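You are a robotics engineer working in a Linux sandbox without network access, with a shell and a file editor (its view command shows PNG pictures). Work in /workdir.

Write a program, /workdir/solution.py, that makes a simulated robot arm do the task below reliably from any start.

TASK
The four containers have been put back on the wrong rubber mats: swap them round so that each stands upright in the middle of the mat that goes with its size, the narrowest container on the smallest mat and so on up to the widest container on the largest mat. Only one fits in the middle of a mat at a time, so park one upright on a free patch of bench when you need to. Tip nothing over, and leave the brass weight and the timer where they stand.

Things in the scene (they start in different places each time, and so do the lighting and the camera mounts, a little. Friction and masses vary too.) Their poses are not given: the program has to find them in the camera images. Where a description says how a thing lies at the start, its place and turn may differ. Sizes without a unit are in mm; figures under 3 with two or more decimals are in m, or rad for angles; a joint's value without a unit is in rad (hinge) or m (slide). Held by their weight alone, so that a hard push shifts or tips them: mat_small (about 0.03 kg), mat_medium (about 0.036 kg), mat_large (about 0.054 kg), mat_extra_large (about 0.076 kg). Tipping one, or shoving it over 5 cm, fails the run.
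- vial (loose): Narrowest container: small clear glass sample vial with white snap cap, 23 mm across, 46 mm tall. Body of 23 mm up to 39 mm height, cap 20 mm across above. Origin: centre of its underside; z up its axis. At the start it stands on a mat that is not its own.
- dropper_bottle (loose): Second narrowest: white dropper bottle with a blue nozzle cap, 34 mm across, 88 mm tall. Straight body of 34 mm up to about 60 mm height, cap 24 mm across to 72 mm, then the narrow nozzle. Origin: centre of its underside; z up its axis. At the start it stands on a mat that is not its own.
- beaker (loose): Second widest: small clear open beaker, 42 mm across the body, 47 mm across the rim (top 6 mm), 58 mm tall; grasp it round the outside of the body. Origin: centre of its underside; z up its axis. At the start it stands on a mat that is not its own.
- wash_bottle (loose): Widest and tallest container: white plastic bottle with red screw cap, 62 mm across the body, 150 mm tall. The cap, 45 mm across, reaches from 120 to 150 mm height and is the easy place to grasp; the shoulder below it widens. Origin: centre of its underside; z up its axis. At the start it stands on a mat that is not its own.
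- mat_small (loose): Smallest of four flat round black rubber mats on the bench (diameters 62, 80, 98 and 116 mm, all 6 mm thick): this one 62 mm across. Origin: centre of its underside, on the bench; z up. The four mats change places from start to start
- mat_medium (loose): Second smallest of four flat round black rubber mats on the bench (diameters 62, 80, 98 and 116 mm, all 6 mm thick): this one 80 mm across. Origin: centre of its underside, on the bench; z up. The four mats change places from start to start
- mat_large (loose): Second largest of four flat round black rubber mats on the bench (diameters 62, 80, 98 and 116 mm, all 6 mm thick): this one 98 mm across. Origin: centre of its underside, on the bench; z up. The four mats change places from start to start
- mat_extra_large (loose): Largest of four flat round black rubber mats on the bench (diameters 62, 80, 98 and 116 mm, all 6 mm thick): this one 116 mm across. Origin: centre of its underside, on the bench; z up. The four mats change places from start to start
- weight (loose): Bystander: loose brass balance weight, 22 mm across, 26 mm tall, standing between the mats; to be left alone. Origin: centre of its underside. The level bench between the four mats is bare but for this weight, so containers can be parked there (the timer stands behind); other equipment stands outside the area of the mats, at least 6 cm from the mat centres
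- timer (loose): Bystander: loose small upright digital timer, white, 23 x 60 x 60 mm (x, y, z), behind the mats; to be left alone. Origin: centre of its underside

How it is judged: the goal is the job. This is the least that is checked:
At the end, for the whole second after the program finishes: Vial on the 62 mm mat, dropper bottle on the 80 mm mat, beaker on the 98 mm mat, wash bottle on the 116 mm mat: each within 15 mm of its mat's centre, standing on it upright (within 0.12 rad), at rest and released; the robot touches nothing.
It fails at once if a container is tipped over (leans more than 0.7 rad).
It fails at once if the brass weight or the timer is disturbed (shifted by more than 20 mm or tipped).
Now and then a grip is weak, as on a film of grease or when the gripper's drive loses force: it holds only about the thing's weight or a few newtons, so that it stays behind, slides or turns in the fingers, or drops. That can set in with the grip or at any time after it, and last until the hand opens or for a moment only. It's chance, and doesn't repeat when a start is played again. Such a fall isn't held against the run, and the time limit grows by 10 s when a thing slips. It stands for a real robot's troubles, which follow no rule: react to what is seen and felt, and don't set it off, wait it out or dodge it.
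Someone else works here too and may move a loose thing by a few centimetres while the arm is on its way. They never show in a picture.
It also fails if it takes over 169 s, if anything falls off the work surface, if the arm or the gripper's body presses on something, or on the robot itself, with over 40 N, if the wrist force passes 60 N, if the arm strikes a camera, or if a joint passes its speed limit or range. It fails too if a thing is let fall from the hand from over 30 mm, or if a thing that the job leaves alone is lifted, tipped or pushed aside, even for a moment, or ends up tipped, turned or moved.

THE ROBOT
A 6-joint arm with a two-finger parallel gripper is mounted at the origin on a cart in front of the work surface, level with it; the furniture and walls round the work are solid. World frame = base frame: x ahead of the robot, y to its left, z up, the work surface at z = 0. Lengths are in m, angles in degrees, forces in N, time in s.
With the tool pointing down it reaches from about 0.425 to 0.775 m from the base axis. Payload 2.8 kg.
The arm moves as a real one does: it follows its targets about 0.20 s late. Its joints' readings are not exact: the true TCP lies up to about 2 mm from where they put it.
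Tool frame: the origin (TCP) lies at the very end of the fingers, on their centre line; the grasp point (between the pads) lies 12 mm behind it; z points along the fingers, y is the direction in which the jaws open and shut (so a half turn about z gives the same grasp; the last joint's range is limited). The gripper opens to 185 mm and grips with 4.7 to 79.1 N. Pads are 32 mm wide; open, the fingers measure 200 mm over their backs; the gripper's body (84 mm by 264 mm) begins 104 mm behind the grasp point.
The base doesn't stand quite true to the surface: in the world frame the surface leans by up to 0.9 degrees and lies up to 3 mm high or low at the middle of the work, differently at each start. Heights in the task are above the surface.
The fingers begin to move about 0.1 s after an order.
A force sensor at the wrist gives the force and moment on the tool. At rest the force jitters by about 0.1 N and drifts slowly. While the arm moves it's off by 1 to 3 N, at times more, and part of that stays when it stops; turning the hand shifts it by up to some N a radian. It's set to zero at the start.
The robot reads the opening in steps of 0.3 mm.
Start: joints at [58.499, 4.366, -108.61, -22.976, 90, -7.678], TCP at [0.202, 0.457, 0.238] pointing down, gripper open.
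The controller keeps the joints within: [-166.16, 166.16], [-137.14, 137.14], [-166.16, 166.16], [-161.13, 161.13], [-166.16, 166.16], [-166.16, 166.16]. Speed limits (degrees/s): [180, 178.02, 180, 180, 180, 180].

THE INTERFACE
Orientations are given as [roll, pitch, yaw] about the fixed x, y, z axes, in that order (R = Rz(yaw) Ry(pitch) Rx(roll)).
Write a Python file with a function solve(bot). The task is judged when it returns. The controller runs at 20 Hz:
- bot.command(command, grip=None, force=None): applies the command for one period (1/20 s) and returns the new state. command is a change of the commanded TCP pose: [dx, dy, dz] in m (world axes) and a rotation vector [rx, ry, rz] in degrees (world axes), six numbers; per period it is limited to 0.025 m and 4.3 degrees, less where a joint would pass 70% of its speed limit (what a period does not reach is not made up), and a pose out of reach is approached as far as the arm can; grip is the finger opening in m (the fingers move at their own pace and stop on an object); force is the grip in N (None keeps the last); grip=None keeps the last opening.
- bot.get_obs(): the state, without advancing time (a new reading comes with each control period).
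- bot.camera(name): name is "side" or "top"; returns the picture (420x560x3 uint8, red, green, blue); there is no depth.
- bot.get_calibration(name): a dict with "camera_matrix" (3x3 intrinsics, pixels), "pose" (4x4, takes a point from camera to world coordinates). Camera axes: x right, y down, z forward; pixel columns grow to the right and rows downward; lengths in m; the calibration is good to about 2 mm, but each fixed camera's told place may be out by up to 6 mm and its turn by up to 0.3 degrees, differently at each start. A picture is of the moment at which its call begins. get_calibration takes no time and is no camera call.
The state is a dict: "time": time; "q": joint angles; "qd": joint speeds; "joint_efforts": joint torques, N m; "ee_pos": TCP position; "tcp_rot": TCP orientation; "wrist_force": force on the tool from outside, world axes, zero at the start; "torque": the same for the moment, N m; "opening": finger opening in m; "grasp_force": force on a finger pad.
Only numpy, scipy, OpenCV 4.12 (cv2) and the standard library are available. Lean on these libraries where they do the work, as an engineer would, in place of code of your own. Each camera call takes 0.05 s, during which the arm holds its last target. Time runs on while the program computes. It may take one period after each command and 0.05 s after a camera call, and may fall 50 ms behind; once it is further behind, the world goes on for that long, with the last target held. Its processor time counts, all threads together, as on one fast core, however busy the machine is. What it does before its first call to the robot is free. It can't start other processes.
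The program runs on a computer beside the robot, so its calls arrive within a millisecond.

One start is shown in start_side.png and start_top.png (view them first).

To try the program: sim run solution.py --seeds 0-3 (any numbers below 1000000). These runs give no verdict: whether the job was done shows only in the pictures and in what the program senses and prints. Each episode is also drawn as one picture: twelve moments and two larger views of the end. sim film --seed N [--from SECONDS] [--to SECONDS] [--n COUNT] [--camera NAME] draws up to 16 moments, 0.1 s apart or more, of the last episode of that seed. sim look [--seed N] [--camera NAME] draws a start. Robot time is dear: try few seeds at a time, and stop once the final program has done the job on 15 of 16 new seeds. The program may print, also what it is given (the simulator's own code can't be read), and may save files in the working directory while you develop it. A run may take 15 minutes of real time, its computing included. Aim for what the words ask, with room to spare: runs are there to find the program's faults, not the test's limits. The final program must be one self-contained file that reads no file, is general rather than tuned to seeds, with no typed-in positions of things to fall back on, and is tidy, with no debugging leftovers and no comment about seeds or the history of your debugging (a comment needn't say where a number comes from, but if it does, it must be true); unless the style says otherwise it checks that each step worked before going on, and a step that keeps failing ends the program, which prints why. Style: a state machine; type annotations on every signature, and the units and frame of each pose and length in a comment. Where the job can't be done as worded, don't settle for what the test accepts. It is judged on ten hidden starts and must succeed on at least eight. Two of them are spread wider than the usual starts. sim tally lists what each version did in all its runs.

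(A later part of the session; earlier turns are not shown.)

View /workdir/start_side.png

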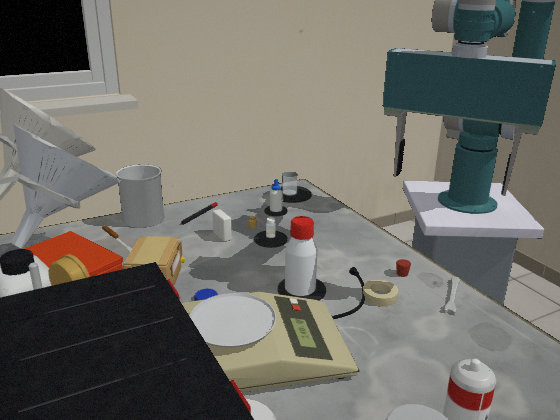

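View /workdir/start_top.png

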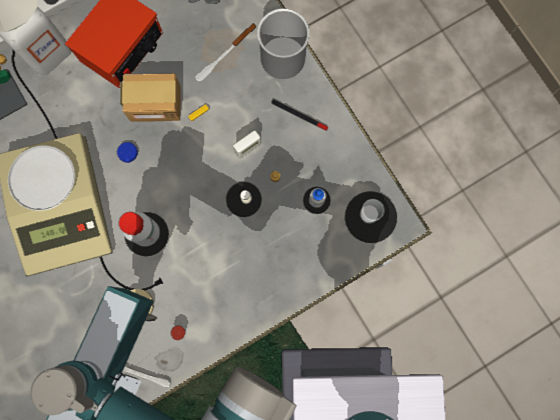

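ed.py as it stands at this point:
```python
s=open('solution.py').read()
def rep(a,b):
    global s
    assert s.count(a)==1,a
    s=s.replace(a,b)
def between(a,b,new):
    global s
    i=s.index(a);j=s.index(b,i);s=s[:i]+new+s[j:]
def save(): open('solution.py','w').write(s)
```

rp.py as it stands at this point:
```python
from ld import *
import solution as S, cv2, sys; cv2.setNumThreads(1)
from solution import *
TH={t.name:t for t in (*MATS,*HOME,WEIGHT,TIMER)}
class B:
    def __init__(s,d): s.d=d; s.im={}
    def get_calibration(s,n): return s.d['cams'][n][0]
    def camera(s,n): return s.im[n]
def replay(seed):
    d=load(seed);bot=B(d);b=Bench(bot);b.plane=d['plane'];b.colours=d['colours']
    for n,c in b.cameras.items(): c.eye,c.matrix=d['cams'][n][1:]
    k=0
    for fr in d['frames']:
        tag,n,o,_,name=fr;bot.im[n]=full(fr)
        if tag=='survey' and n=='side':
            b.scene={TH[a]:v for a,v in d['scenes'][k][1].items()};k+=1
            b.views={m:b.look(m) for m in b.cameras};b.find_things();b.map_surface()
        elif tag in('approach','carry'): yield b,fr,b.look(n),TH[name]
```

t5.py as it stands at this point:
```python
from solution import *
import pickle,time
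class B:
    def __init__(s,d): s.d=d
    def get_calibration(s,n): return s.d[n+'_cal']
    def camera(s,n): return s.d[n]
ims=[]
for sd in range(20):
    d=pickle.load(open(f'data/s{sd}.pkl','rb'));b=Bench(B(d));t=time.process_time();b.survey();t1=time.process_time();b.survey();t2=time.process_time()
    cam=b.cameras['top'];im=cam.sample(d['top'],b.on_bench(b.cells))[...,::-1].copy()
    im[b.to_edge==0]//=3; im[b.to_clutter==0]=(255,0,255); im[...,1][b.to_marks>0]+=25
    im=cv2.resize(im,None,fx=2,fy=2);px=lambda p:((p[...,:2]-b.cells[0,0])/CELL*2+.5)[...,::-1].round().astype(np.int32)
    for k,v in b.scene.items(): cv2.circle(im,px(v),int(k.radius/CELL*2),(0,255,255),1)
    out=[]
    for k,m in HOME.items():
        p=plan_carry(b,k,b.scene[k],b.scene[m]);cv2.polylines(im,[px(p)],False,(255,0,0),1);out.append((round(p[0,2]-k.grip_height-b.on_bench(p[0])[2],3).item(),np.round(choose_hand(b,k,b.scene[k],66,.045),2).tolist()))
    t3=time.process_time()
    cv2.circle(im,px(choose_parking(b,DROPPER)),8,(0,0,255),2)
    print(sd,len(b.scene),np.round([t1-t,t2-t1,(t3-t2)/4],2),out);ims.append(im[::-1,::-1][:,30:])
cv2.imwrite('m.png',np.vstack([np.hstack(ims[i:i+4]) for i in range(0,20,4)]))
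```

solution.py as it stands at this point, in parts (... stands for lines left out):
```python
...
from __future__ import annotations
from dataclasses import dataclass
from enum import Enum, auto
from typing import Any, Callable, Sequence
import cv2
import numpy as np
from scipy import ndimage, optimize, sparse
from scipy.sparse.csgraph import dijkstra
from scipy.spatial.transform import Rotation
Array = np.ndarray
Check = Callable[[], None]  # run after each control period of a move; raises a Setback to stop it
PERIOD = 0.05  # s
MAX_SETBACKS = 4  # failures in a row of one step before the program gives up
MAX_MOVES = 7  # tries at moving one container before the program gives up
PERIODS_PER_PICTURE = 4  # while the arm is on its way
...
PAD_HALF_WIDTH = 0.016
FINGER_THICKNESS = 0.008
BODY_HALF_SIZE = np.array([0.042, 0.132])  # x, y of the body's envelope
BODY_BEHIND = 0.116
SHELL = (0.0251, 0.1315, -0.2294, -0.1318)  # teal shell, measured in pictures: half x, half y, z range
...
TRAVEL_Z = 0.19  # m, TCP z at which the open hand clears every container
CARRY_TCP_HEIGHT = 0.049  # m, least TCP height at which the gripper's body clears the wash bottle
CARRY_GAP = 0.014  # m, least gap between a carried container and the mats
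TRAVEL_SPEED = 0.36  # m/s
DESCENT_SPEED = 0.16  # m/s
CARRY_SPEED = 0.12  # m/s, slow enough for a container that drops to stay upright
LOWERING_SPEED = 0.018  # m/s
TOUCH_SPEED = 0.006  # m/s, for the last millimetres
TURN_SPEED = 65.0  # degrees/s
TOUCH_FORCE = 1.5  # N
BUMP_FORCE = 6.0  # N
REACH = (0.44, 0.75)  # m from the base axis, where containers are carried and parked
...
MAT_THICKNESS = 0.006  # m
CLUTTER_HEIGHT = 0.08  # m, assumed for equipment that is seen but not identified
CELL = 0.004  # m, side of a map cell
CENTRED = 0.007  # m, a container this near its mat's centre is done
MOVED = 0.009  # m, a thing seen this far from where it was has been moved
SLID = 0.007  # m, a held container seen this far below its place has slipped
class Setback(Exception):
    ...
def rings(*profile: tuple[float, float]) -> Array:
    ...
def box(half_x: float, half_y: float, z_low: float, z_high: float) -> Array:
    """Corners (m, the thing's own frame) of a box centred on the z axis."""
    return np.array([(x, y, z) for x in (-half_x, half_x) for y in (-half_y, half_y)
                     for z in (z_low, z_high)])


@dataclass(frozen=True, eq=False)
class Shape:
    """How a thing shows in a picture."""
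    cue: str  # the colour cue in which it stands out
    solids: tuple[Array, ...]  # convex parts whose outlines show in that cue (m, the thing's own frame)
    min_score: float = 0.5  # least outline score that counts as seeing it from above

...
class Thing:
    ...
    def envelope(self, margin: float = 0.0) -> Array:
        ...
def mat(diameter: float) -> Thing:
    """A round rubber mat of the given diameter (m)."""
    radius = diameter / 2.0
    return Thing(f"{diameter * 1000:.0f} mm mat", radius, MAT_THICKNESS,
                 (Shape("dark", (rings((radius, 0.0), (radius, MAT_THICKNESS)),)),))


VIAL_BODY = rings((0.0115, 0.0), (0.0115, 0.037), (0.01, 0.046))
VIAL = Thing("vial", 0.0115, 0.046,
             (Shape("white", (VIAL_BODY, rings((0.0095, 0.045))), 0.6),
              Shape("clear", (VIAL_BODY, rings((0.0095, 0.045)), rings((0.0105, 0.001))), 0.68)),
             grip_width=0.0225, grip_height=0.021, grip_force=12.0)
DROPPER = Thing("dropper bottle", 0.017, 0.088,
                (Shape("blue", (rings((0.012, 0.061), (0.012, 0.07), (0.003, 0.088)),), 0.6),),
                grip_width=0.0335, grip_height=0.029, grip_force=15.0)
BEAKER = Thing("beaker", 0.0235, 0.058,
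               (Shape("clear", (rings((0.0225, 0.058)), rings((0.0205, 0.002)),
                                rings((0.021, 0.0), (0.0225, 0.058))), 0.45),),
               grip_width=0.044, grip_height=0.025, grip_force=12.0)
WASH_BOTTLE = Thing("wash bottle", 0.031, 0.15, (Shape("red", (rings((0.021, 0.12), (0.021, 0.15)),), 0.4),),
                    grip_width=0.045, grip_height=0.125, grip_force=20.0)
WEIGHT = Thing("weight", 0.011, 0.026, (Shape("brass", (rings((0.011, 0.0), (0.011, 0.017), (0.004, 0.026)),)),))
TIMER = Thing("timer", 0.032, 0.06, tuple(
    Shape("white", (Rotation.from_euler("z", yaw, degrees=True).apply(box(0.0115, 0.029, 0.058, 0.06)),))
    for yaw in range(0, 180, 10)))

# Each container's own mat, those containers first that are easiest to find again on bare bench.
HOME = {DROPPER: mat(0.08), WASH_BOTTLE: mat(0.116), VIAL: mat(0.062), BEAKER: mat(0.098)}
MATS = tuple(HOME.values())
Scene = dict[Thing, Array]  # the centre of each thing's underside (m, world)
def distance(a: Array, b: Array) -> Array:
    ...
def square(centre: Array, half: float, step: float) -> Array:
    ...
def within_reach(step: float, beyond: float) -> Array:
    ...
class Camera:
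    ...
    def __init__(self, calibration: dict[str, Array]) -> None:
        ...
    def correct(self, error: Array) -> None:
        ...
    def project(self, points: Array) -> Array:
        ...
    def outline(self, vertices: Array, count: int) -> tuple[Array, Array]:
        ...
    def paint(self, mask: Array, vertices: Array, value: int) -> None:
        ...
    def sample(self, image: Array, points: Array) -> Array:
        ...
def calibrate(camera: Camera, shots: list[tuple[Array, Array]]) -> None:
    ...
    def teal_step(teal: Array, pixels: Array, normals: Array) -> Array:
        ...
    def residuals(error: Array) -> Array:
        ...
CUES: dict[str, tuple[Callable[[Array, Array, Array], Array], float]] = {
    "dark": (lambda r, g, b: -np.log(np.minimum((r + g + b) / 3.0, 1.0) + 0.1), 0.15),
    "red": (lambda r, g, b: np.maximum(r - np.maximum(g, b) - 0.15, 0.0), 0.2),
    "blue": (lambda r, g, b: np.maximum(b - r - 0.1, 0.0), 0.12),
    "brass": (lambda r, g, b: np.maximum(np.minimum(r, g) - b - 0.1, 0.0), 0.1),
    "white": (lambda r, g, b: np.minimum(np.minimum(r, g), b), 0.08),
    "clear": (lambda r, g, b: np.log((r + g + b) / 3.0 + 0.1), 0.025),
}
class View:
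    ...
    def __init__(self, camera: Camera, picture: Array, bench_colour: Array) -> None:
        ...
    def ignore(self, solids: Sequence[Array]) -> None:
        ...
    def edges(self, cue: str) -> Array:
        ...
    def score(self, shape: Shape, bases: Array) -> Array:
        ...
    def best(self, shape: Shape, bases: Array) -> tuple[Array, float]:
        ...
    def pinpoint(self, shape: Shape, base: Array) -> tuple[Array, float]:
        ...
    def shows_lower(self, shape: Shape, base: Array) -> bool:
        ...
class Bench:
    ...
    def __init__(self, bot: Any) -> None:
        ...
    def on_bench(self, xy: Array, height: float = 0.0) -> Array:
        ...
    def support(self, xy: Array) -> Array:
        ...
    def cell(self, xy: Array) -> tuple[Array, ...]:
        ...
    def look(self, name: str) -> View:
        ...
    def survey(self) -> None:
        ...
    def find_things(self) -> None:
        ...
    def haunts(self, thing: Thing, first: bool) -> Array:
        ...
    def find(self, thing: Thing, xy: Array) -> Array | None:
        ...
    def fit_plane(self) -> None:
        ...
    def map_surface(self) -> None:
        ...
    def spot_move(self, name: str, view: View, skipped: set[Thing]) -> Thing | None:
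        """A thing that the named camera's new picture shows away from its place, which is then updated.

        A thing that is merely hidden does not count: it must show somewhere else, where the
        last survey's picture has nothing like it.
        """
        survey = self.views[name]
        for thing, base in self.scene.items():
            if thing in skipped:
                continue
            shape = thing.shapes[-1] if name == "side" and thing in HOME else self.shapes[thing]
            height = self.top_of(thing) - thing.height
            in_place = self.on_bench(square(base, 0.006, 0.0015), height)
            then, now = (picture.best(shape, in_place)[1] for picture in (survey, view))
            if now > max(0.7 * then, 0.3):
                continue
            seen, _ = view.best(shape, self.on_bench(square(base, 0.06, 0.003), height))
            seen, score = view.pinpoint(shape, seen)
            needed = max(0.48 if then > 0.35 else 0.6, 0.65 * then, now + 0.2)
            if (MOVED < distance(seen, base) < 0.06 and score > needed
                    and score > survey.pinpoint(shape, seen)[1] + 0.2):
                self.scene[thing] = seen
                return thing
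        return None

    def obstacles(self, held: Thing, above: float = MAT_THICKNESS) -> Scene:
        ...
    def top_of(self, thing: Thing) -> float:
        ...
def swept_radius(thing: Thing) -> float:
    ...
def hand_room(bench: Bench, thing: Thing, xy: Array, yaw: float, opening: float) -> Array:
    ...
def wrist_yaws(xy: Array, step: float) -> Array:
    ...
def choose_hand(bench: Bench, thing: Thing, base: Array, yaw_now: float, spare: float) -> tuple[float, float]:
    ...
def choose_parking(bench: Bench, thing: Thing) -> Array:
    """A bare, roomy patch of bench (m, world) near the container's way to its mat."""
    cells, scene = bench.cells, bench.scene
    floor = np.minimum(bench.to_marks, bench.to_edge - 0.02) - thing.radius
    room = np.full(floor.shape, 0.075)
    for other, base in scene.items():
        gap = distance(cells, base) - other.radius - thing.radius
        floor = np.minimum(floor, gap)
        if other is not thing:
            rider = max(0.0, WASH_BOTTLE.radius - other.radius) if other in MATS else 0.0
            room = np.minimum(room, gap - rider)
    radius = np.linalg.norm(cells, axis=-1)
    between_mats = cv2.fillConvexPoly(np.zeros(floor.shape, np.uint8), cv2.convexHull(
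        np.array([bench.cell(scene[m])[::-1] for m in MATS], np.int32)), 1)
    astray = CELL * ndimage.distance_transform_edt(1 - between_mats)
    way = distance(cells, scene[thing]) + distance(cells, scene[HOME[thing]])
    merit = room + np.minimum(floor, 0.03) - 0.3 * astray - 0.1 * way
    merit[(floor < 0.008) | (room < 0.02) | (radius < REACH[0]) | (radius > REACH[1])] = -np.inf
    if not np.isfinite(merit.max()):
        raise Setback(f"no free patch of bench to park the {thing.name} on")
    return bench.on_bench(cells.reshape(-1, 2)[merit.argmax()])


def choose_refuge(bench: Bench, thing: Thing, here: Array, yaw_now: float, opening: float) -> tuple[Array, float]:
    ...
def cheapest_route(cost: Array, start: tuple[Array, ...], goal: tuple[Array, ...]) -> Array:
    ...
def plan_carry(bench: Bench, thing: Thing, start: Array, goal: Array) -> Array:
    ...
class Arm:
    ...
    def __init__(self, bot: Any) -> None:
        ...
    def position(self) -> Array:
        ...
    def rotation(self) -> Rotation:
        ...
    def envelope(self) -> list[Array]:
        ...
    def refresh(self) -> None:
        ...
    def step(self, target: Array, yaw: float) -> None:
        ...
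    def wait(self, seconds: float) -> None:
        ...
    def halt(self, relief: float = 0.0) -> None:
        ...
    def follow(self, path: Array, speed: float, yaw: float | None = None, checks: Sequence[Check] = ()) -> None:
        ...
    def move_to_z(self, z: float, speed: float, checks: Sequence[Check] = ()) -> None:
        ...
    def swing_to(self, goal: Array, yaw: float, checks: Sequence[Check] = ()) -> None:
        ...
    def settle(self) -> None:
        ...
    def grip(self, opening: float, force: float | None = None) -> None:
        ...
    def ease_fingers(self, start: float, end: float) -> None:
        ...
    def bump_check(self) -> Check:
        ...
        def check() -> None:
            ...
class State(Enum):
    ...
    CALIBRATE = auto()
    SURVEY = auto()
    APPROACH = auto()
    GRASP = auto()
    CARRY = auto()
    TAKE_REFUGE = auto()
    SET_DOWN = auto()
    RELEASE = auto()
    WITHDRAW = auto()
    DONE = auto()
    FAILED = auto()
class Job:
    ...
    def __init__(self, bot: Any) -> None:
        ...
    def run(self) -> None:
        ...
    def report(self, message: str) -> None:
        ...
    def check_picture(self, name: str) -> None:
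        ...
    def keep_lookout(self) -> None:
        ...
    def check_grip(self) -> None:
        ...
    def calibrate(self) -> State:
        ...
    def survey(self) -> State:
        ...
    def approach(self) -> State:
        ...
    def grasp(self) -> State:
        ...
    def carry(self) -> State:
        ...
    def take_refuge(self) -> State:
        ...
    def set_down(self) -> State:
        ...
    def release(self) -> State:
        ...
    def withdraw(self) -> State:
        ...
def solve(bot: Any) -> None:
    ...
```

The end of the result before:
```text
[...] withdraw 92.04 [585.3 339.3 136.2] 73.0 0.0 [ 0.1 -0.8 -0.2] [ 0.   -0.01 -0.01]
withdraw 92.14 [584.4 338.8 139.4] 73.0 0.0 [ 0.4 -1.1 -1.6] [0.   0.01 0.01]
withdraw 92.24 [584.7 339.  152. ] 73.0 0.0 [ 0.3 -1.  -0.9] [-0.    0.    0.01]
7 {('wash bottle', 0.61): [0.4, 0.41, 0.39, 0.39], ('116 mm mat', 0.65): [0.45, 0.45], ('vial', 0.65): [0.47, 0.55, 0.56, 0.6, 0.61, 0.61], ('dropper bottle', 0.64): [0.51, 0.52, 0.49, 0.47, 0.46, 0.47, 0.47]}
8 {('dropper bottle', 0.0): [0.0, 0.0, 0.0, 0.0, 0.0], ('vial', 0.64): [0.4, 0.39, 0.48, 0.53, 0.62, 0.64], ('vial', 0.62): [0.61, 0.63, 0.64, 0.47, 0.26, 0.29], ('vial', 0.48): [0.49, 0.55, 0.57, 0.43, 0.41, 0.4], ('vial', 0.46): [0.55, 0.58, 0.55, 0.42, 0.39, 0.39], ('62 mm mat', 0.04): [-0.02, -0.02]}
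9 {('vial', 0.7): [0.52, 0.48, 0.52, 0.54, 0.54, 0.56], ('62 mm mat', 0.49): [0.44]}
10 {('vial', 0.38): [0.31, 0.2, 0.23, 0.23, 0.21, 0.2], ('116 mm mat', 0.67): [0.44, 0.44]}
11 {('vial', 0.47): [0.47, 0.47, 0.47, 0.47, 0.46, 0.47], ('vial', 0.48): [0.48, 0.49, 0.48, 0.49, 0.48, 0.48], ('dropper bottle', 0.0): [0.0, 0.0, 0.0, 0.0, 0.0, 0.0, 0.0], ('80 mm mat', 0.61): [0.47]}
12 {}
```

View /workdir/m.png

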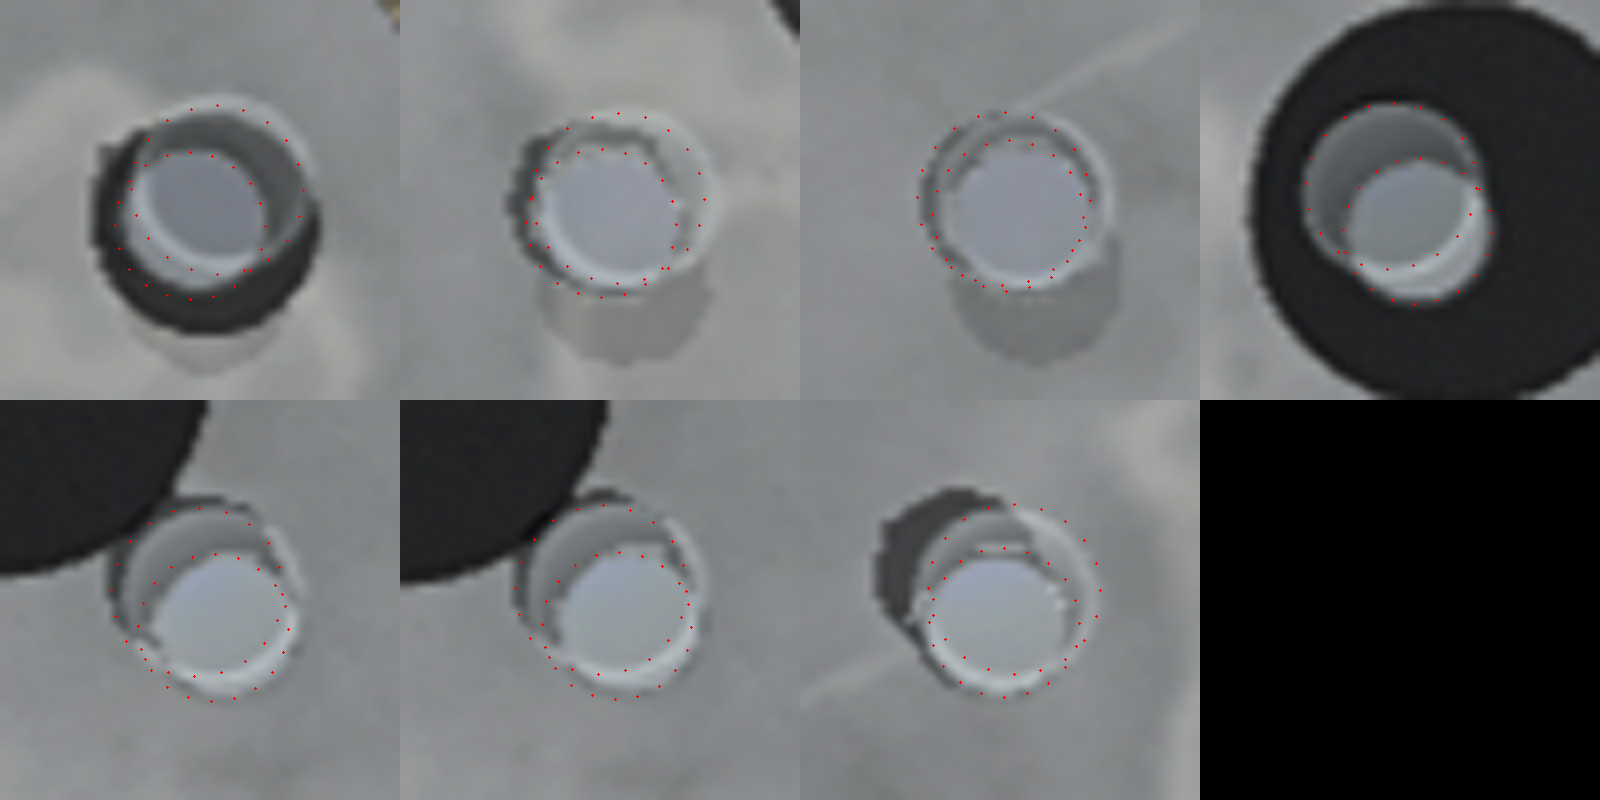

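```bash
cd /workdir; python3 - <<'E'
from ed import *
rep('''    min_score: float = 0.5  # least outline score that counts as seeing it from above
''','''    min_score: float = 0.5  # least outline score that counts as seeing it in a survey
    alarm_score: float = 0.45  # the same for the lookout, where it is often shaded or partly hidden
''')
rep("rings((0.0105, 0.001))), 0.68))","rings((0.0105, 0.001))), 0.68, 0.42))")
rep("(0.003, 0.088)),), 0.6),)","(0.003, 0.088)),), 0.6, 0.35),)")
rep('''WASH_BOTTLE = Thing("wash bottle", 0.031, 0.15, (Shape("red", (rings((0.021, 0.12), (0.021, 0.15)),), 0.4),),
''','''WASH_BOTTLE = Thing("wash bottle", 0.031, 0.15,
                    (Shape("red", (rings((0.021, 0.12), (0.021, 0.15)),), 0.4, 0.3),),
''')
rep("needed = max(0.48 if then > 0.35 else 0.6, 0.65 * then, now + 0.2)","needed = max(shape.alarm_score + (0.15 if then < 0.35 else 0.0), 0.58 * then, now + 0.2)")
rep("            if thing in skipped:\n","            if thing in skipped or (thing is TIMER and name == \"side\"):  # its shape is its top face only\n")
rep('''    merit = room + np.minimum(floor, 0.03) - 0.3 * astray - 0.1 * way
''','''    merit = room + np.minimum(floor, 0.03) - 0.3 * astray - 0.1 * way
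    if thing is not WASH_BOTTLE:  # rather not where the tall bottle does or will hide it from the side
        side = bench.cameras["side"]
        columns = side.project(bench.on_bench(cells))[..., 0]
        for bottle in (scene[WASH_BOTTLE], scene[HOME[WASH_BOTTLE]]):
            behind = distance(cells, side.eye) > distance(bottle, side.eye)
            merit -= 0.02 * (behind & (np.abs(columns - side.project(bottle)[0]) < 25.0))
''')
save()
E
OMP_NUM_THREADS=1 python3 t6.py 3 4 5 6 7 8 9 10 11 12 13 14 | grep -v "'top'"
cat > t12.py <<'E'
from rp import *
for b,fr,v,th in replay(13):
    if fr[0]=='carry' and fr[1]=='side' and 83<fr[2]['time']<94:
        base=fr[2]['ee_pos']-[0,0,th.grip_height];p,s=v.best(th.shapes[-1],base+np.array([(x,0,-z) for x in np.arange(-.008,.008,.001) for z in np.arange(-.005,.03,.001)]));print(round(fr[2]['time'],1),((p-base)*1000).round(),round(s,2),round(fr[2]['grasp_force'],1))
E
python3 t12.py; OMP_NUM_THREADS=1 python3 t5.py | cut -c1-30 | tr '\n' ' '
```

```bash
cd /workdir; cat solution.py
```

```text
('approach', 'side', 'beaker') 101 0.99
('approach', 'side', 'dropper bottle') 155 0.92
('approach', 'side', 'vial') 98 0.73
('approach', 'side', 'wash bottle') 79 1.0
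('carry', 'side', '116 mm mat') 17 0.76
('carry', 'side', '62 mm mat') 14 0.71
('carry', 'side', '80 mm mat') 14 0.93
('carry', 'side', '98 mm mat') 18 0.94
('slide', 'beaker') 189 0.67
('slide', 'dropper bottle') 224 0.91
('slide', 'vial') 158 0.28
('slide', 'wash bottle') 198 0.95
ms 2588 26.32
86.9 [0. 0. 0.] 0.65 20.0
87.4 [-1.  0. -1.] 0.65 20.0
87.6 [-1.  0. -1.] 0.66 20.0
88.1 [0. 0. 0.] 0.66 20.0
88.4 [-1.  0.  0.] 0.66 20.0
88.9 [ 0.  0. -1.] 0.66 20.0
89.1 [ 0.  0. -6.] 0.65 20.0
89.6 [-1.  0. -6.] 0.66 20.0
89.9 [ 0.  0. -6.] 0.65 20.0
90.1 [ 0.  0. -6.] 0.64 20.0
0 10 [0.93 0.16 0.06] [(0.02,  1 10 [0.95 0.16 0.06] [(0.02,  2 10 [0.91 0.15 0.06] [(0.02,  3 10 [0.86 0.16 0.06] [(0.02,  4 10 [0.85 0.16 0.06] [(0.02,  5 10 [0.82 0.14 0.05] [(0.02,  6 10 [0.8  0.14 0.05] [(0.02,  7 10 [0.91 0.13 0.05] [(0.02,  8 10 [0.88 0.18 0.06] [(0.02,  9 10 [0.95 0.14 0.07] [(0.02,  10 10 [1.13 0.19 0.05] [(0.02, 11 10 [0.83 0.19 0.05] [(0.02, 12 10 [0.86 0.16 0.05] [(0.02, 13 10 [0.78 0.14 0.05] [(0.02, 14 10 [0.79 0.15 0.06] [(0.02, 15 10 [0.86 0.15 0.06] [(0.02, 16 10 [0.88 0.15 0.06] [(0.02, 17 10 [0.85 0.14 0.05] [(0.02, 18 10 [0.77 0.13 0.05] [(0.02, 19 10 [0.78 0.13 0.05] [(0.02,
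```

```text
"""Sort four containers onto the rubber mats that go with their sizes.

A state machine (class Job) looks at the bench, moves one container, and looks again until
every container stands on its own mat.

Units and frames: lengths in m, angles in degrees, forces in N, times in s, image positions
in pixels. Positions are in the world frame (the robot's base frame) unless a comment names
another. A "height" is measured from the bench, a "z" is a world coordinate. The tool always
points down, so its pose is a TCP position and a yaw about world z.
"""
from __future__ import annotations

from dataclasses import dataclass
from enum import Enum, auto
from typing import Any, Callable, Sequence

import cv2
import numpy as np
from scipy import ndimage, optimize, sparse
from scipy.sparse.csgraph import dijkstra
from scipy.spatial.transform import Rotation

Array = np.ndarray
Check = Callable[[], None]  # run after each control period of a move; raises a Setback to stop it

PERIOD = 0.05  # s
MAX_SETBACKS = 4  # failures in a row of one step before the program gives up
MAX_MOVES = 7  # tries at moving one container before the program gives up
PERIODS_PER_PICTURE = 4  # while the arm is on its way

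# Gripper, in the tool frame (m); "behind" is along -z from the TCP.
PAD_HALF_WIDTH = 0.016
FINGER_THICKNESS = 0.008
BODY_HALF_SIZE = np.array([0.042, 0.132])  # x, y of the body's envelope
BODY_BEHIND = 0.116
SHELL = (0.0251, 0.1315, -0.2294, -0.1318)  # teal shell, measured in pictures: half x, half y, z range

# Motion.
TRAVEL_Z = 0.19  # m, TCP z at which the open hand clears every container
CARRY_TCP_HEIGHT = 0.049  # m, least TCP height at which the gripper's body clears the wash bottle
CARRY_GAP = 0.014  # m, least gap between a carried container and the mats
TRAVEL_SPEED = 0.36  # m/s
DESCENT_SPEED = 0.16  # m/s
CARRY_SPEED = 0.12  # m/s, slow enough for a container that drops to stay upright
LOWERING_SPEED = 0.018  # m/s
TOUCH_SPEED = 0.006  # m/s, for the last millimetres
TURN_SPEED = 65.0  # degrees/s
TOUCH_FORCE = 1.5  # N
BUMP_FORCE = 6.0  # N
REACH = (0.44, 0.75)  # m from the base axis, where containers are carried and parked

# Bench.
MAT_THICKNESS = 0.006  # m
CLUTTER_HEIGHT = 0.08  # m, assumed for equipment that is seen but not identified
CELL = 0.004  # m, side of a map cell
CENTRED = 0.007  # m, a container this near its mat's centre is done
MOVED = 0.009  # m, a thing seen this far from where it was has been moved
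SLID = 0.007  # m, a held container seen this far below its place has slipped


class Setback(Exception):
    """A step did not work; the job can go on after a fresh look at the bench."""


# --------------------------------------------------------------------------- the things

def rings(*profile: tuple[float, float]) -> Array:
    """Vertices (m, the thing's own frame) of a round solid given as (radius, z) pairs."""
    angle = np.linspace(0.0, 2.0 * np.pi, 32, endpoint=False)
    return np.vstack([np.c_[r * np.cos(angle), r * np.sin(angle), np.full(angle.size, z)]
                      for r, z in profile])


def box(half_x: float, half_y: float, z_low: float, z_high: float) -> Array:
    """Corners (m, the thing's own frame) of a box centred on the z axis."""
    return np.array([(x, y, z) for x in (-half_x, half_x) for y in (-half_y, half_y)
                     for z in (z_low, z_high)])


@dataclass(frozen=True, eq=False)
class Shape:
    """How a thing shows in a picture."""
    cue: str  # the colour cue in which it stands out
    solids: tuple[Array, ...]  # convex parts whose outlines show in that cue (m, the thing's own frame)
    min_score: float = 0.5  # least outline score that counts as seeing it in a survey
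    alarm_score: float = 0.45  # the same for the lookout, where it is often shaded or partly hidden


@dataclass(frozen=True, eq=False)
class Thing:
    """What is known of a thing beforehand. Its own frame starts at the centre of its underside."""
    name: str
    radius: float  # m, of the upright cylinder that holds it
    height: float  # m
    shapes: tuple[Shape, ...]  # any may show from above; the last is the one to use from the side
    grip_width: float = 0.0  # m, between the pads
    grip_height: float = 0.0  # m, of the TCP above its underside
    grip_force: float = 0.0  # N

    def envelope(self, margin: float = 0.0) -> Array:
        """Vertices (m, own frame) of the cylinder that holds it, widened by a margin (m)."""
        return rings((self.radius + margin, 0.0), (self.radius + margin, self.height))


def mat(diameter: float) -> Thing:
    """A round rubber mat of the given diameter (m)."""
    radius = diameter / 2.0
    return Thing(f"{diameter * 1000:.0f} mm mat", radius, MAT_THICKNESS,
                 (Shape("dark", (rings((radius, 0.0), (radius, MAT_THICKNESS)),)),))


VIAL_BODY = rings((0.0115, 0.0), (0.0115, 0.037), (0.01, 0.046))
VIAL = Thing("vial", 0.0115, 0.046,
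             (Shape("white", (VIAL_BODY, rings((0.0095, 0.045))), 0.6),
              Shape("clear", (VIAL_BODY, rings((0.0095, 0.045)), rings((0.0105, 0.001))), 0.68, 0.42)),
             grip_width=0.0225, grip_height=0.021, grip_force=12.0)
DROPPER = Thing("dropper bottle", 0.017, 0.088,
                (Shape("blue", (rings((0.012, 0.061), (0.012, 0.07), (0.003, 0.088)),), 0.6, 0.35),),
                grip_width=0.0335, grip_height=0.029, grip_force=15.0)
BEAKER = Thing("beaker", 0.0235, 0.058,
               (Shape("clear", (rings((0.0225, 0.058)), rings((0.0205, 0.002)),
                                rings((0.021, 0.0), (0.0225, 0.058))), 0.45),),
               grip_width=0.044, grip_height=0.025, grip_force=12.0)
WASH_BOTTLE = Thing("wash bottle", 0.031, 0.15,
                    (Shape("red", (rings((0.021, 0.12), (0.021, 0.15)),), 0.4, 0.3),),
                    grip_width=0.045, grip_height=0.125, grip_force=20.0)
WEIGHT = Thing("weight", 0.011, 0.026, (Shape("brass", (rings((0.011, 0.0), (0.011, 0.017), (0.004, 0.026)),)),))
TIMER = Thing("timer", 0.032, 0.06, tuple(
    Shape("white", (Rotation.from_euler("z", yaw, degrees=True).apply(box(0.0115, 0.029, 0.058, 0.06)),))
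    for yaw in range(0, 180, 10)))

# Each container's own mat, those containers first that are easiest to find again on bare bench.
HOME = {DROPPER: mat(0.08), WASH_BOTTLE: mat(0.116), VIAL: mat(0.062), BEAKER: mat(0.098)}
MATS = tuple(HOME.values())

Scene = dict[Thing, Array]  # the centre of each thing's underside (m, world)


def distance(a: Array, b: Array) -> Array:
    """Horizontal distance (m) between world points; either may be an array of points."""
    return np.hypot(a[..., 0] - b[..., 0], a[..., 1] - b[..., 1])


def square(centre: Array, half: float, step: float) -> Array:
    """World xy points (m) that fill a square about a centre."""
    axis = np.arange(-half, half + step / 2.0, step)
    return np.stack(np.meshgrid(axis, axis), -1).reshape(-1, 2) + centre[:2]


def within_reach(step: float, beyond: float) -> Array:
    """World xy points (m) of the sector ahead of the arm, widened by `beyond` (m)."""
    points = square(np.zeros(2), REACH[1] + beyond, step)
    radius, bearing = np.hypot(*points.T), np.degrees(np.arctan2(points[:, 1], points[:, 0]))
    return points[(radius > REACH[0] - beyond) & (radius < REACH[1] + beyond)
                  & (bearing > -22.0) & (bearing < 54.0)]


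# --------------------------------------------------------------------------- cameras

class Camera:
    """A fixed camera whose told pose can be corrected."""

    def __init__(self, calibration: dict[str, Array]) -> None:
        self.calibration = calibration
        self.correct(np.zeros(6))

    def correct(self, error: Array) -> None:
        """Offset the told pose by a shift (m) and a rotation vector (rad), both in world axes."""
        pose = self.calibration["pose"]
        to_camera = (Rotation.from_rotvec(error[3:]).as_matrix() @ pose[:3, :3]).T
        self.eye = pose[:3, 3] + error[:3]  # m, world
        self.matrix = self.calibration["camera_matrix"] @ np.c_[to_camera, -to_camera @ self.eye]

    def project(self, points: Array) -> Array:
        """Pixels of world points (m)."""
        rays = points @ self.matrix[:, :3].T + self.matrix[:, 3]
        return rays[..., :2] / rays[..., 2:]

    def outline(self, vertices: Array, count: int) -> tuple[Array, Array]:
        """World points (m) spread round a convex solid's outline, and their outward image normals."""
        pixels = self.project(vertices)
        first = cv2.convexHull(pixels.astype(np.float32), returnPoints=False).ravel()
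        second = np.roll(first, -1)
        edges = pixels[second] - pixels[first]
        lengths = np.linalg.norm(edges, axis=1)
        ends = np.cumsum(lengths)
        along = (np.arange(count) + 0.5) * ends[-1] / count
        edge = np.searchsorted(ends, along)
        share = 1.0 - (ends[edge] - along) / lengths[edge]
        start = vertices[first[edge]]
        return (start + share[:, None] * (vertices[second[edge]] - start),
                np.c_[edges[edge, 1], -edges[edge, 0]] / lengths[edge, None])

    def paint(self, mask: Array, vertices: Array, value: int) -> None:
        """Fill in a mask the pixels that a convex solid (m, world) covers."""
        cv2.fillConvexPoly(mask, cv2.convexHull(np.rint(self.project(vertices)).astype(np.int32)), value)

    def sample(self, image: Array, points: Array) -> Array:
        """The image's values at a two-dimensional array of world points (m)."""
        return cv2.remap(image, self.project(points).astype(np.float32), None, cv2.INTER_LINEAR)


def calibrate(camera: Camera, shots: list[tuple[Array, Array]]) -> None:
    """Correct a camera's pose from (picture, corners of the gripper's shell in m, world) pairs."""
    def teal_step(teal: Array, pixels: Array, normals: Array) -> Array:
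        """How much the teal colour falls across the outline at the given pixels."""
        inner, outer = (ndimage.map_coordinates(teal, np.moveaxis(pixels + side * normals, -1, 0)[::-1], order=1)
                        for side in (-0.75, 0.75))
        return inner - outer

    shifts = square(np.zeros(2), 9.0, 1.0)  # pixels
    offsets = np.linspace(-2.0, 2.0, 41)  # pixels, along the normal
    edges = []
    for picture, corners in shots:
        teal = picture.astype(np.float32) @ np.float32([-1.0, 0.5, 0.5])
        points, normals = camera.outline(corners, 160)
        pixels = camera.project(points)
        fit = np.clip(teal_step(teal, pixels + shifts[:, None], normals), 0.0, 30.0).sum(axis=1)
        probes = pixels + shifts[fit.argmax()] + offsets[:, None, None] * normals
        steps = teal_step(teal, probes, normals)
        best = steps.argmax(axis=0)
        good = (steps.max(axis=0) > 12.0) & (best > 0) & (best < offsets.size - 1)
        edges.append(np.c_[points, normals, probes[best, np.arange(best.size)]][good])
    points, normals, seen = np.split(np.vstack(edges), [3, 5], axis=1)
    spread = np.array([0.0035] * 3 + [0.003] * 3)  # m and rad, expected error of the told pose

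    def residuals(error: Array) -> Array:
        """Edge misfits (pixels), then the pull towards the told pose."""
        camera.correct(error * spread)
        return np.r_[((camera.project(points) - seen) * normals).sum(axis=1), error]

    result = optimize.least_squares(residuals, np.zeros(6), loss="soft_l1", f_scale=0.7)
    if np.count_nonzero(np.abs(residuals(result.x)[:-6]) < 1.0) < 80:
        raise Setback("the gripper was not seen well enough to calibrate a camera")


# Each cue: its value from colours scaled so that the bench is (1, 1, 1), and the gradient
# (per pixel) that counts as a clear edge in it.
CUES: dict[str, tuple[Callable[[Array, Array, Array], Array], float]] = {
    "dark": (lambda r, g, b: -np.log(np.minimum((r + g + b) / 3.0, 1.0) + 0.1), 0.15),
    "red": (lambda r, g, b: np.maximum(r - np.maximum(g, b) - 0.15, 0.0), 0.2),
    "blue": (lambda r, g, b: np.maximum(b - r - 0.1, 0.0), 0.12),
    "brass": (lambda r, g, b: np.maximum(np.minimum(r, g) - b - 0.1, 0.0), 0.1),
    "white": (lambda r, g, b: np.minimum(np.minimum(r, g), b), 0.08),
    "clear": (lambda r, g, b: np.log((r + g + b) / 3.0 + 0.1), 0.025),
}


class View:
    """One picture, in which outlines of things can be scored."""

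    def __init__(self, camera: Camera, picture: Array, bench_colour: Array) -> None:
        self.camera = camera
        self.colours = picture.astype(np.float32) / bench_colour.astype(np.float32)
        self.fields: dict[str, Array] = {}
        self.visible = np.ones(picture.shape[:2], np.float32)

    def ignore(self, solids: Sequence[Array]) -> None:
        """Leave out of all later scores the pixels that convex solids (m, world) cover."""
        self.fields.clear()
        for solid in solids:
            self.camera.paint(self.visible, solid, 0)
        self.visible = cv2.erode(self.visible, np.ones((3, 3), np.uint8))

    def edges(self, cue: str) -> Array:
        """Edge direction at each pixel; the angle is doubled for glass, whose edges have no sign."""
        if cue not in self.fields:
            measure, clear_edge = CUES[cue]
            value = measure(*cv2.split(self.colours))
            gx, gy = (cv2.Scharr(value, cv2.CV_32F, dx, 1 - dx, scale=-1.0 / 32.0) * self.visible
                      for dx in (1, 0))
            power = gx * gx + gy * gy + clear_edge ** 2
            self.fields[cue] = cv2.merge([(gx * gx - gy * gy) / power, 2.0 * gx * gy / power] if cue == "clear"
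                                         else [gx / np.sqrt(power), gy / np.sqrt(power)])
        return self.fields[cue]

    def score(self, shape: Shape, bases: Array) -> Array:
        """How well (up to 1) the picture shows a shape whose origin is at each point (m, world)."""
        middle = bases.mean(axis=0)
        points, normals = map(np.vstack, zip(*(self.camera.outline(solid + middle, 36) for solid in shape.solids)))
        if shape.cue == "clear":
            normals = np.c_[normals[:, 0] ** 2 - normals[:, 1] ** 2, 2.0 * normals[:, 0] * normals[:, 1]]
        matrix, weights = self.camera.matrix, (normals.ravel() / len(normals)).astype(np.float32)
        spokes = ((points - middle) @ matrix[:, :3].T).astype(np.float32)
        hubs = (bases @ matrix[:, :3].T + matrix[:, 3]).astype(np.float32)
        scores = []
        for hub in np.array_split(hubs, 1 + len(hubs) // 1000):
            u, v, depth = (hub[:, [axis]] + spokes[:, axis] for axis in range(3))
            found = cv2.remap(self.edges(shape.cue), u / depth, v / depth, cv2.INTER_LINEAR)
            scores.append(found.reshape(len(hub), -1) @ weights)
        return np.concatenate(scores)

    def best(self, shape: Shape, bases: Array) -> tuple[Array, float]:
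        """The point (m, world) among `bases` at which a shape shows best, and its score."""
        scores = self.score(shape, bases)
        return bases[scores.argmax()], float(scores.max())

    def pinpoint(self, shape: Shape, base: Array) -> tuple[Array, float]:
< truncated lines 299-685 >
....r_[0.0, np.cumsum(np.linalg.norm(np.diff(path, axis=0), axis=1))]
        first_yaw, turn = self.yaw, 0.0 if yaw is None else yaw - self.yaw
        periods = max(4, int(np.ceil(max(along[-1] / speed, abs(turn) / TURN_SPEED) / PERIOD)))
        shares = np.cumsum(np.convolve(np.ones(periods), np.hanning(9)))
        shares = np.r_[shares / shares[-1], np.ones(3)]  # the last periods let the arm catch up
        try:
            for share in shares[1:]:
                point = np.array([np.interp(share * along[-1], along, axis) for axis in path.T])
                self.step(point, first_yaw + share * turn)
                for check in checks:
                    check()
        except Setback:
            self.halt()
            raise

    def move_to_z(self, z: float, speed: float, checks: Sequence[Check] = ()) -> None:
        """Move straight up or down to a world z (m) at up to `speed` (m/s)."""
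        self.follow(np.r_[self.target[:2], z], speed, checks=checks)

    def swing_to(self, goal: Array, yaw: float, checks: Sequence[Check] = ()) -> None:
        """Travel to a TCP position (m, world) on an arc about the base."""
        radius, bearing, z = np.linspace(*((np.hypot(p[0], p[1]), np.arctan2(p[1], p[0]), p[2])
                                           for p in (self.target, goal)), 20).T
        self.follow(np.c_[radius * np.cos(bearing), radius * np.sin(bearing), z], TRAVEL_SPEED, yaw, checks)

    def settle(self) -> None:
        """Wait until the arm is still, and make up any way that the controller cut short."""
        for _ in range(3):
            for _ in range(20):
                if np.abs(self.state["qd"]).max() < 0.8:
                    break
                self.wait(PERIOD)
            goal, yaw = self.target, self.yaw
            yaw_error = (self.state["tcp_rot"][2] - yaw + 180.0) % 360.0 - 180.0
            if np.linalg.norm(self.position - goal) < 0.003 and abs(yaw_error) < 1.5:
                return
            self.target, self.yaw = self.position.copy(), yaw + yaw_error
            self.follow(goal, CARRY_SPEED, yaw)
        raise Setback("the arm does not reach its target")

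    def grip(self, opening: float, force: float | None = None) -> None:
        """Order a finger opening (m) and grip force (N) without waiting for it."""
        self.state = self.bot.command(np.zeros(6), grip=opening, force=force)

    def ease_fingers(self, start: float, end: float) -> None:
        """Move the fingers gently from one opening to another (m)."""
        for opening in np.linspace(start, end, 2 + int(abs(end - start) / 0.003))[1:]:
            self.grip(opening)

    def bump_check(self) -> Check:
        """A check against a sudden change of the wrist force; its slow wander is ignored."""
        forces = [self.state["wrist_force"]]

        def check() -> None:
            """Compare the newest force with those of the last second."""
            forces.append(self.state["wrist_force"])
            if np.linalg.norm(forces[-1] - np.median(forces[-20:], axis=0)) > BUMP_FORCE:
                raise Setback("the hand met something on its way")

        return check


# --------------------------------------------------------------------------- the job

class State(Enum):
    """The steps of the job."""
    CALIBRATE = auto()
    SURVEY = auto()
    APPROACH = auto()
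    GRASP = auto()
    CARRY = auto()
    TAKE_REFUGE = auto()
    SET_DOWN = auto()
    RELEASE = auto()
    WITHDRAW = auto()
    DONE = auto()
    FAILED = auto()


class Job:
    """The state machine. Each handler does one step, checks it and returns the next state."""

    def __init__(self, bot: Any) -> None:
        self.bot, self.arm, self.bench = bot, Arm(bot), Bench(bot)
        self.rest_pose = (self.arm.target.copy(), self.arm.yaw)  # m, world: out of the cameras' way
        self.thing = VIAL  # the container being moved
        self.goal = np.zeros(3)  # m, world: where its underside is to go
        self.moves = dict.fromkeys(HOME, 0)  # tries at each container
        self.holding = False
        self.held_width = 0.0  # m, between the pads when the grip was made
        self.release_opening = 0.0  # m
        self.periods = 0  # spent on the lookout
        self.surveyed: Scene = {}  # as the last survey found it
        self.alarm: Thing | None = None  # what the lookout has since seen moved
        self.refuted: dict[Thing, set[Thing]] = {thing: set() for thing in HOME}  # false alarms, per container moved
        self.unfinished = False  # the last move was broken off

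    def run(self) -> None:
        """Step through the states until the job is done or a step keeps failing."""
        handlers = {  # each state's handler, and the state that follows a setback in it
            State.CALIBRATE: (self.calibrate, State.CALIBRATE),
            State.SURVEY: (self.survey, State.WITHDRAW),
            State.APPROACH: (self.approach, State.WITHDRAW),
            State.GRASP: (self.grasp, State.RELEASE),
            State.CARRY: (self.carry, State.TAKE_REFUGE),
            State.TAKE_REFUGE: (self.take_refuge, State.SET_DOWN),
            State.SET_DOWN: (self.set_down, State.RELEASE),
            State.RELEASE: (self.release, State.RELEASE),
            State.WITHDRAW: (self.withdraw, State.WITHDRAW),
        }
        setbacks = dict.fromkeys(handlers, 0)
        state = State.CALIBRATE
        while state in handlers:
            handler, following = handlers[state]
            try:
                following = handler()
                setbacks[state] = 0
            except Setback as setback:
                setbacks[state] += 1
                self.report(f"{state.name}: {setback}")
                if setbacks[state] >= MAX_SETBACKS and (not self.holding or state is State.RELEASE):
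                    self.report(f"giving up: {state.name} keeps failing")
                    following = State.FAILED
            state = following

    def report(self, message: str) -> None:
        """Print a message with the time."""
        print(f"{self.bot.get_obs()['time']:6.1f} s  {message}")

    def check_picture(self, name: str) -> None:
        """Check in a new picture that a held container is in place and that nothing has been moved."""
        view, in_the_way, skipped = self.bench.look(name), self.arm.envelope(), set(self.refuted[self.thing])
        if self.holding:
            base = self.arm.position - np.array([0.0, 0.0, self.thing.grip_height])
            if name == "side" and view.shows_lower(self.thing.shapes[-1], base):
                raise Setback(f"the {self.thing.name} is seen sliding out of the fingers")
            in_the_way.append(base + self.thing.envelope())
            skipped.add(self.thing)
        view.ignore(in_the_way)
        moved = self.bench.spot_move(name, view, skipped)
        if moved is not None:
            self.alarm = moved
            raise Setback(f"the {moved.name} has been moved")
        self.arm.refresh()
        if self.holding:
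            self.check_grip()

    def keep_lookout(self) -> None:
        """Check a picture every few periods, from the two cameras in turn."""
        self.periods += 1
        count, rest = divmod(self.periods, PERIODS_PER_PICTURE)
        if rest == 0:
            self.check_picture("top" if count % 3 == 0 else "side")

    def check_grip(self) -> None:
        """Check by feel that the container is still held as it was."""
        if abs(self.arm.state["opening"] - self.held_width) > 0.0012:
            raise Setback(f"the {self.thing.name} has shifted in the fingers")
        if self.arm.state["grasp_force"] < 0.9 * self.thing.grip_force:
            raise Setback(f"the grip on the {self.thing.name} is weak")

    def calibrate(self) -> State:
        """Show the gripper to both cameras at two places over the work area."""
        shots: dict[str, list[tuple[Array, Array]]] = {name: [] for name in self.bench.cameras}
        for name in shots:
            self.bench.look(name)
        for radius, bearing in ((0.55, 10.0), (0.62, 35.0)):  # m from the base axis, degrees
            angle = np.radians(bearing)
            self.arm.swing_to(np.array([radius * np.cos(angle), radius * np.sin(angle), TRAVEL_Z]), bearing + 15.0)
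            self.arm.settle()
            self.arm.wait(0.15)
            corners = self.arm.position + self.arm.rotation.apply(box(*SHELL))
            for name in shots:
                shots[name].append((self.bot.camera(name), corners))
        for name, camera in self.bench.cameras.items():
            calibrate(camera, shots[name])
        return State.WITHDRAW

    def survey(self) -> State:
        """Look at the bench and choose the next move."""
        self.bench.survey()
        scene = self.bench.scene
        if self.alarm in scene and distance(scene[self.alarm], self.surveyed[self.alarm]) < MOVED / 2.0:
            self.refuted[self.thing].add(self.alarm)
        self.surveyed, self.alarm = dict(scene), None
        astray = [thing for thing, own in HOME.items() if distance(scene[thing], scene[own]) > CENTRED]
        if not astray:
            self.report("done: every container stands in the middle of its own mat")
            return State.DONE
        blockers = {thing: [other for other in HOME if other is not thing
                            and distance(scene[other], scene[HOME[thing]]) < HOME[thing].radius + other.radius]
                    for thing in astray}
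        if not (self.unfinished and self.thing in astray):
            free = [thing for thing in astray if not blockers[thing]]
            in_the_way = [thing for thing in HOME if any(thing in others for others in blockers.values())]
            self.thing = (free or in_the_way)[0]
        if self.thing in astray and not blockers[self.thing]:
            self.goal = self.bench.on_bench(scene[HOME[self.thing]], MAT_THICKNESS)
            self.report(f"moving the {self.thing.name} to the {HOME[self.thing].name}")
        else:
            self.goal = choose_parking(self.bench, self.thing)
            self.report(f"parking the {self.thing.name}")
        self.unfinished = True
        self.moves[self.thing] += 1
        if self.moves[self.thing] > MAX_MOVES:
            self.report(f"giving up: {MAX_MOVES} tries have not brought the {self.thing.name} to its mat")
            return State.FAILED
        return State.APPROACH

    def approach(self) -> State:
        """Bring the open fingers down round the container."""
        arm, base = self.arm, self.bench.scene[self.thing]
        yaw, self.release_opening = choose_hand(self.bench, self.thing, base, arm.yaw, 0.045)
        arm.grip(self.release_opening)
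        arm.swing_to(np.r_[base[:2], TRAVEL_Z], yaw, [self.keep_lookout])
        arm.settle()
        arm.move_to_z(base[2] + self.thing.grip_height, DESCENT_SPEED, [arm.bump_check(), self.keep_lookout])
        arm.settle()
        for name in self.bench.cameras:
            self.check_picture(name)
        return State.GRASP

    def grasp(self) -> State:
        """Close on the container and check the width and the force between the pads."""
        arm, thing = self.arm, self.thing
        arm.grip(thing.grip_width + 0.014, thing.grip_force)
        for _ in range(20):
            if arm.state["opening"] < thing.grip_width + 0.035:
                break
            arm.wait(PERIOD)
        arm.ease_fingers(thing.grip_width + 0.014, thing.grip_width - 0.008)
        arm.grip(0.0)
        arm.wait(0.2)
        self.held_width = arm.state["opening"]
        if abs(self.held_width - thing.grip_width) > 0.004:
            raise Setback(f"the fingers closed to {self.held_width * 1000:.0f} mm, not on the {thing.name}")
        self.check_grip()
        self.holding = True
        return State.CARRY

    def carry(self) -> State:
        """Lift the container a little and take it over its goal."""
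        arm, thing = self.arm, self.thing
        self.release_opening = thing.grip_width + 0.016
        path = plan_carry(self.bench, thing, arm.target, self.goal)
        yaw, opening = choose_hand(self.bench, thing, self.goal, arm.yaw, 0.014)
        arm.move_to_z(path[0, 2], CARRY_SPEED / 2.0, [self.check_grip, self.keep_lookout])
        arm.follow(path, CARRY_SPEED, yaw, [self.check_grip, arm.bump_check(), self.keep_lookout])
        arm.settle()
        for name in self.bench.cameras:
            self.check_picture(name)
        self.release_opening = opening
        self.unfinished = False
        return State.SET_DOWN

    def take_refuge(self) -> State:
        """After a setback on the way, find the nearest place to put the container down."""
        arm, thing = self.arm, self.thing
        if arm.state["opening"] < thing.grip_width / 2.0:
            self.report(f"the {thing.name} is out of the fingers")
            return State.RELEASE
        refuge, yaw = choose_refuge(self.bench, thing, arm.target, arm.yaw, self.release_opening)
        if distance(refuge, arm.target) > 0.0 or yaw != arm.yaw:
            arm.follow(np.r_[refuge, arm.target[2]], CARRY_SPEED / 2.0, yaw, [arm.bump_check()])
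            arm.settle()
        return State.SET_DOWN

    def set_down(self) -> State:
        """Lower the container until the wrist feels it stand."""
        arm, thing = self.arm, self.thing
        rest_z = self.bench.support(arm.target)[2] + thing.grip_height  # m, world: TCP z expected then
        forces = [arm.state["wrist_force"][2]]
        while arm.target[2] > rest_z - 0.006:
            if arm.state["opening"] < thing.grip_width / 2.0:
                raise Setback(f"the {thing.name} is out of the fingers")
            speed = LOWERING_SPEED if arm.target[2] > rest_z + 0.003 else TOUCH_SPEED
            arm.step(arm.target - np.array([0.0, 0.0, speed * PERIOD]), arm.yaw)
            forces.append(arm.state["wrist_force"][2])
            if forces[-1] - np.median(forces[-10:]) > TOUCH_FORCE:
                arm.halt(relief=0.0007)
                return State.RELEASE
        raise Setback(f"the {thing.name} was not felt to touch down")

    def release(self) -> State:
        """Open the fingers."""
        self.arm.ease_fingers(self.arm.state["opening"], self.release_opening)
        self.arm.wait(0.2)
        if self.arm.state["opening"] < self.release_opening - 0.005:
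            raise Setback("the fingers do not open")
        self.holding = False
        self.bench.scene[self.thing] = self.bench.support(self.arm.position)
        return State.WITHDRAW

    def withdraw(self) -> State:
        """Rise clear of the containers and get out of the cameras' way."""
        if self.arm.target[2] < TRAVEL_Z:
            self.arm.move_to_z(TRAVEL_Z, TRAVEL_SPEED * 0.7)
        self.arm.swing_to(*self.rest_pose)
        self.arm.settle()
        return State.SURVEY


def solve(bot: Any) -> None:
    """Put each container on the mat that goes with its size."""
    cv2.setNumThreads(1)
    Job(bot).run()
```

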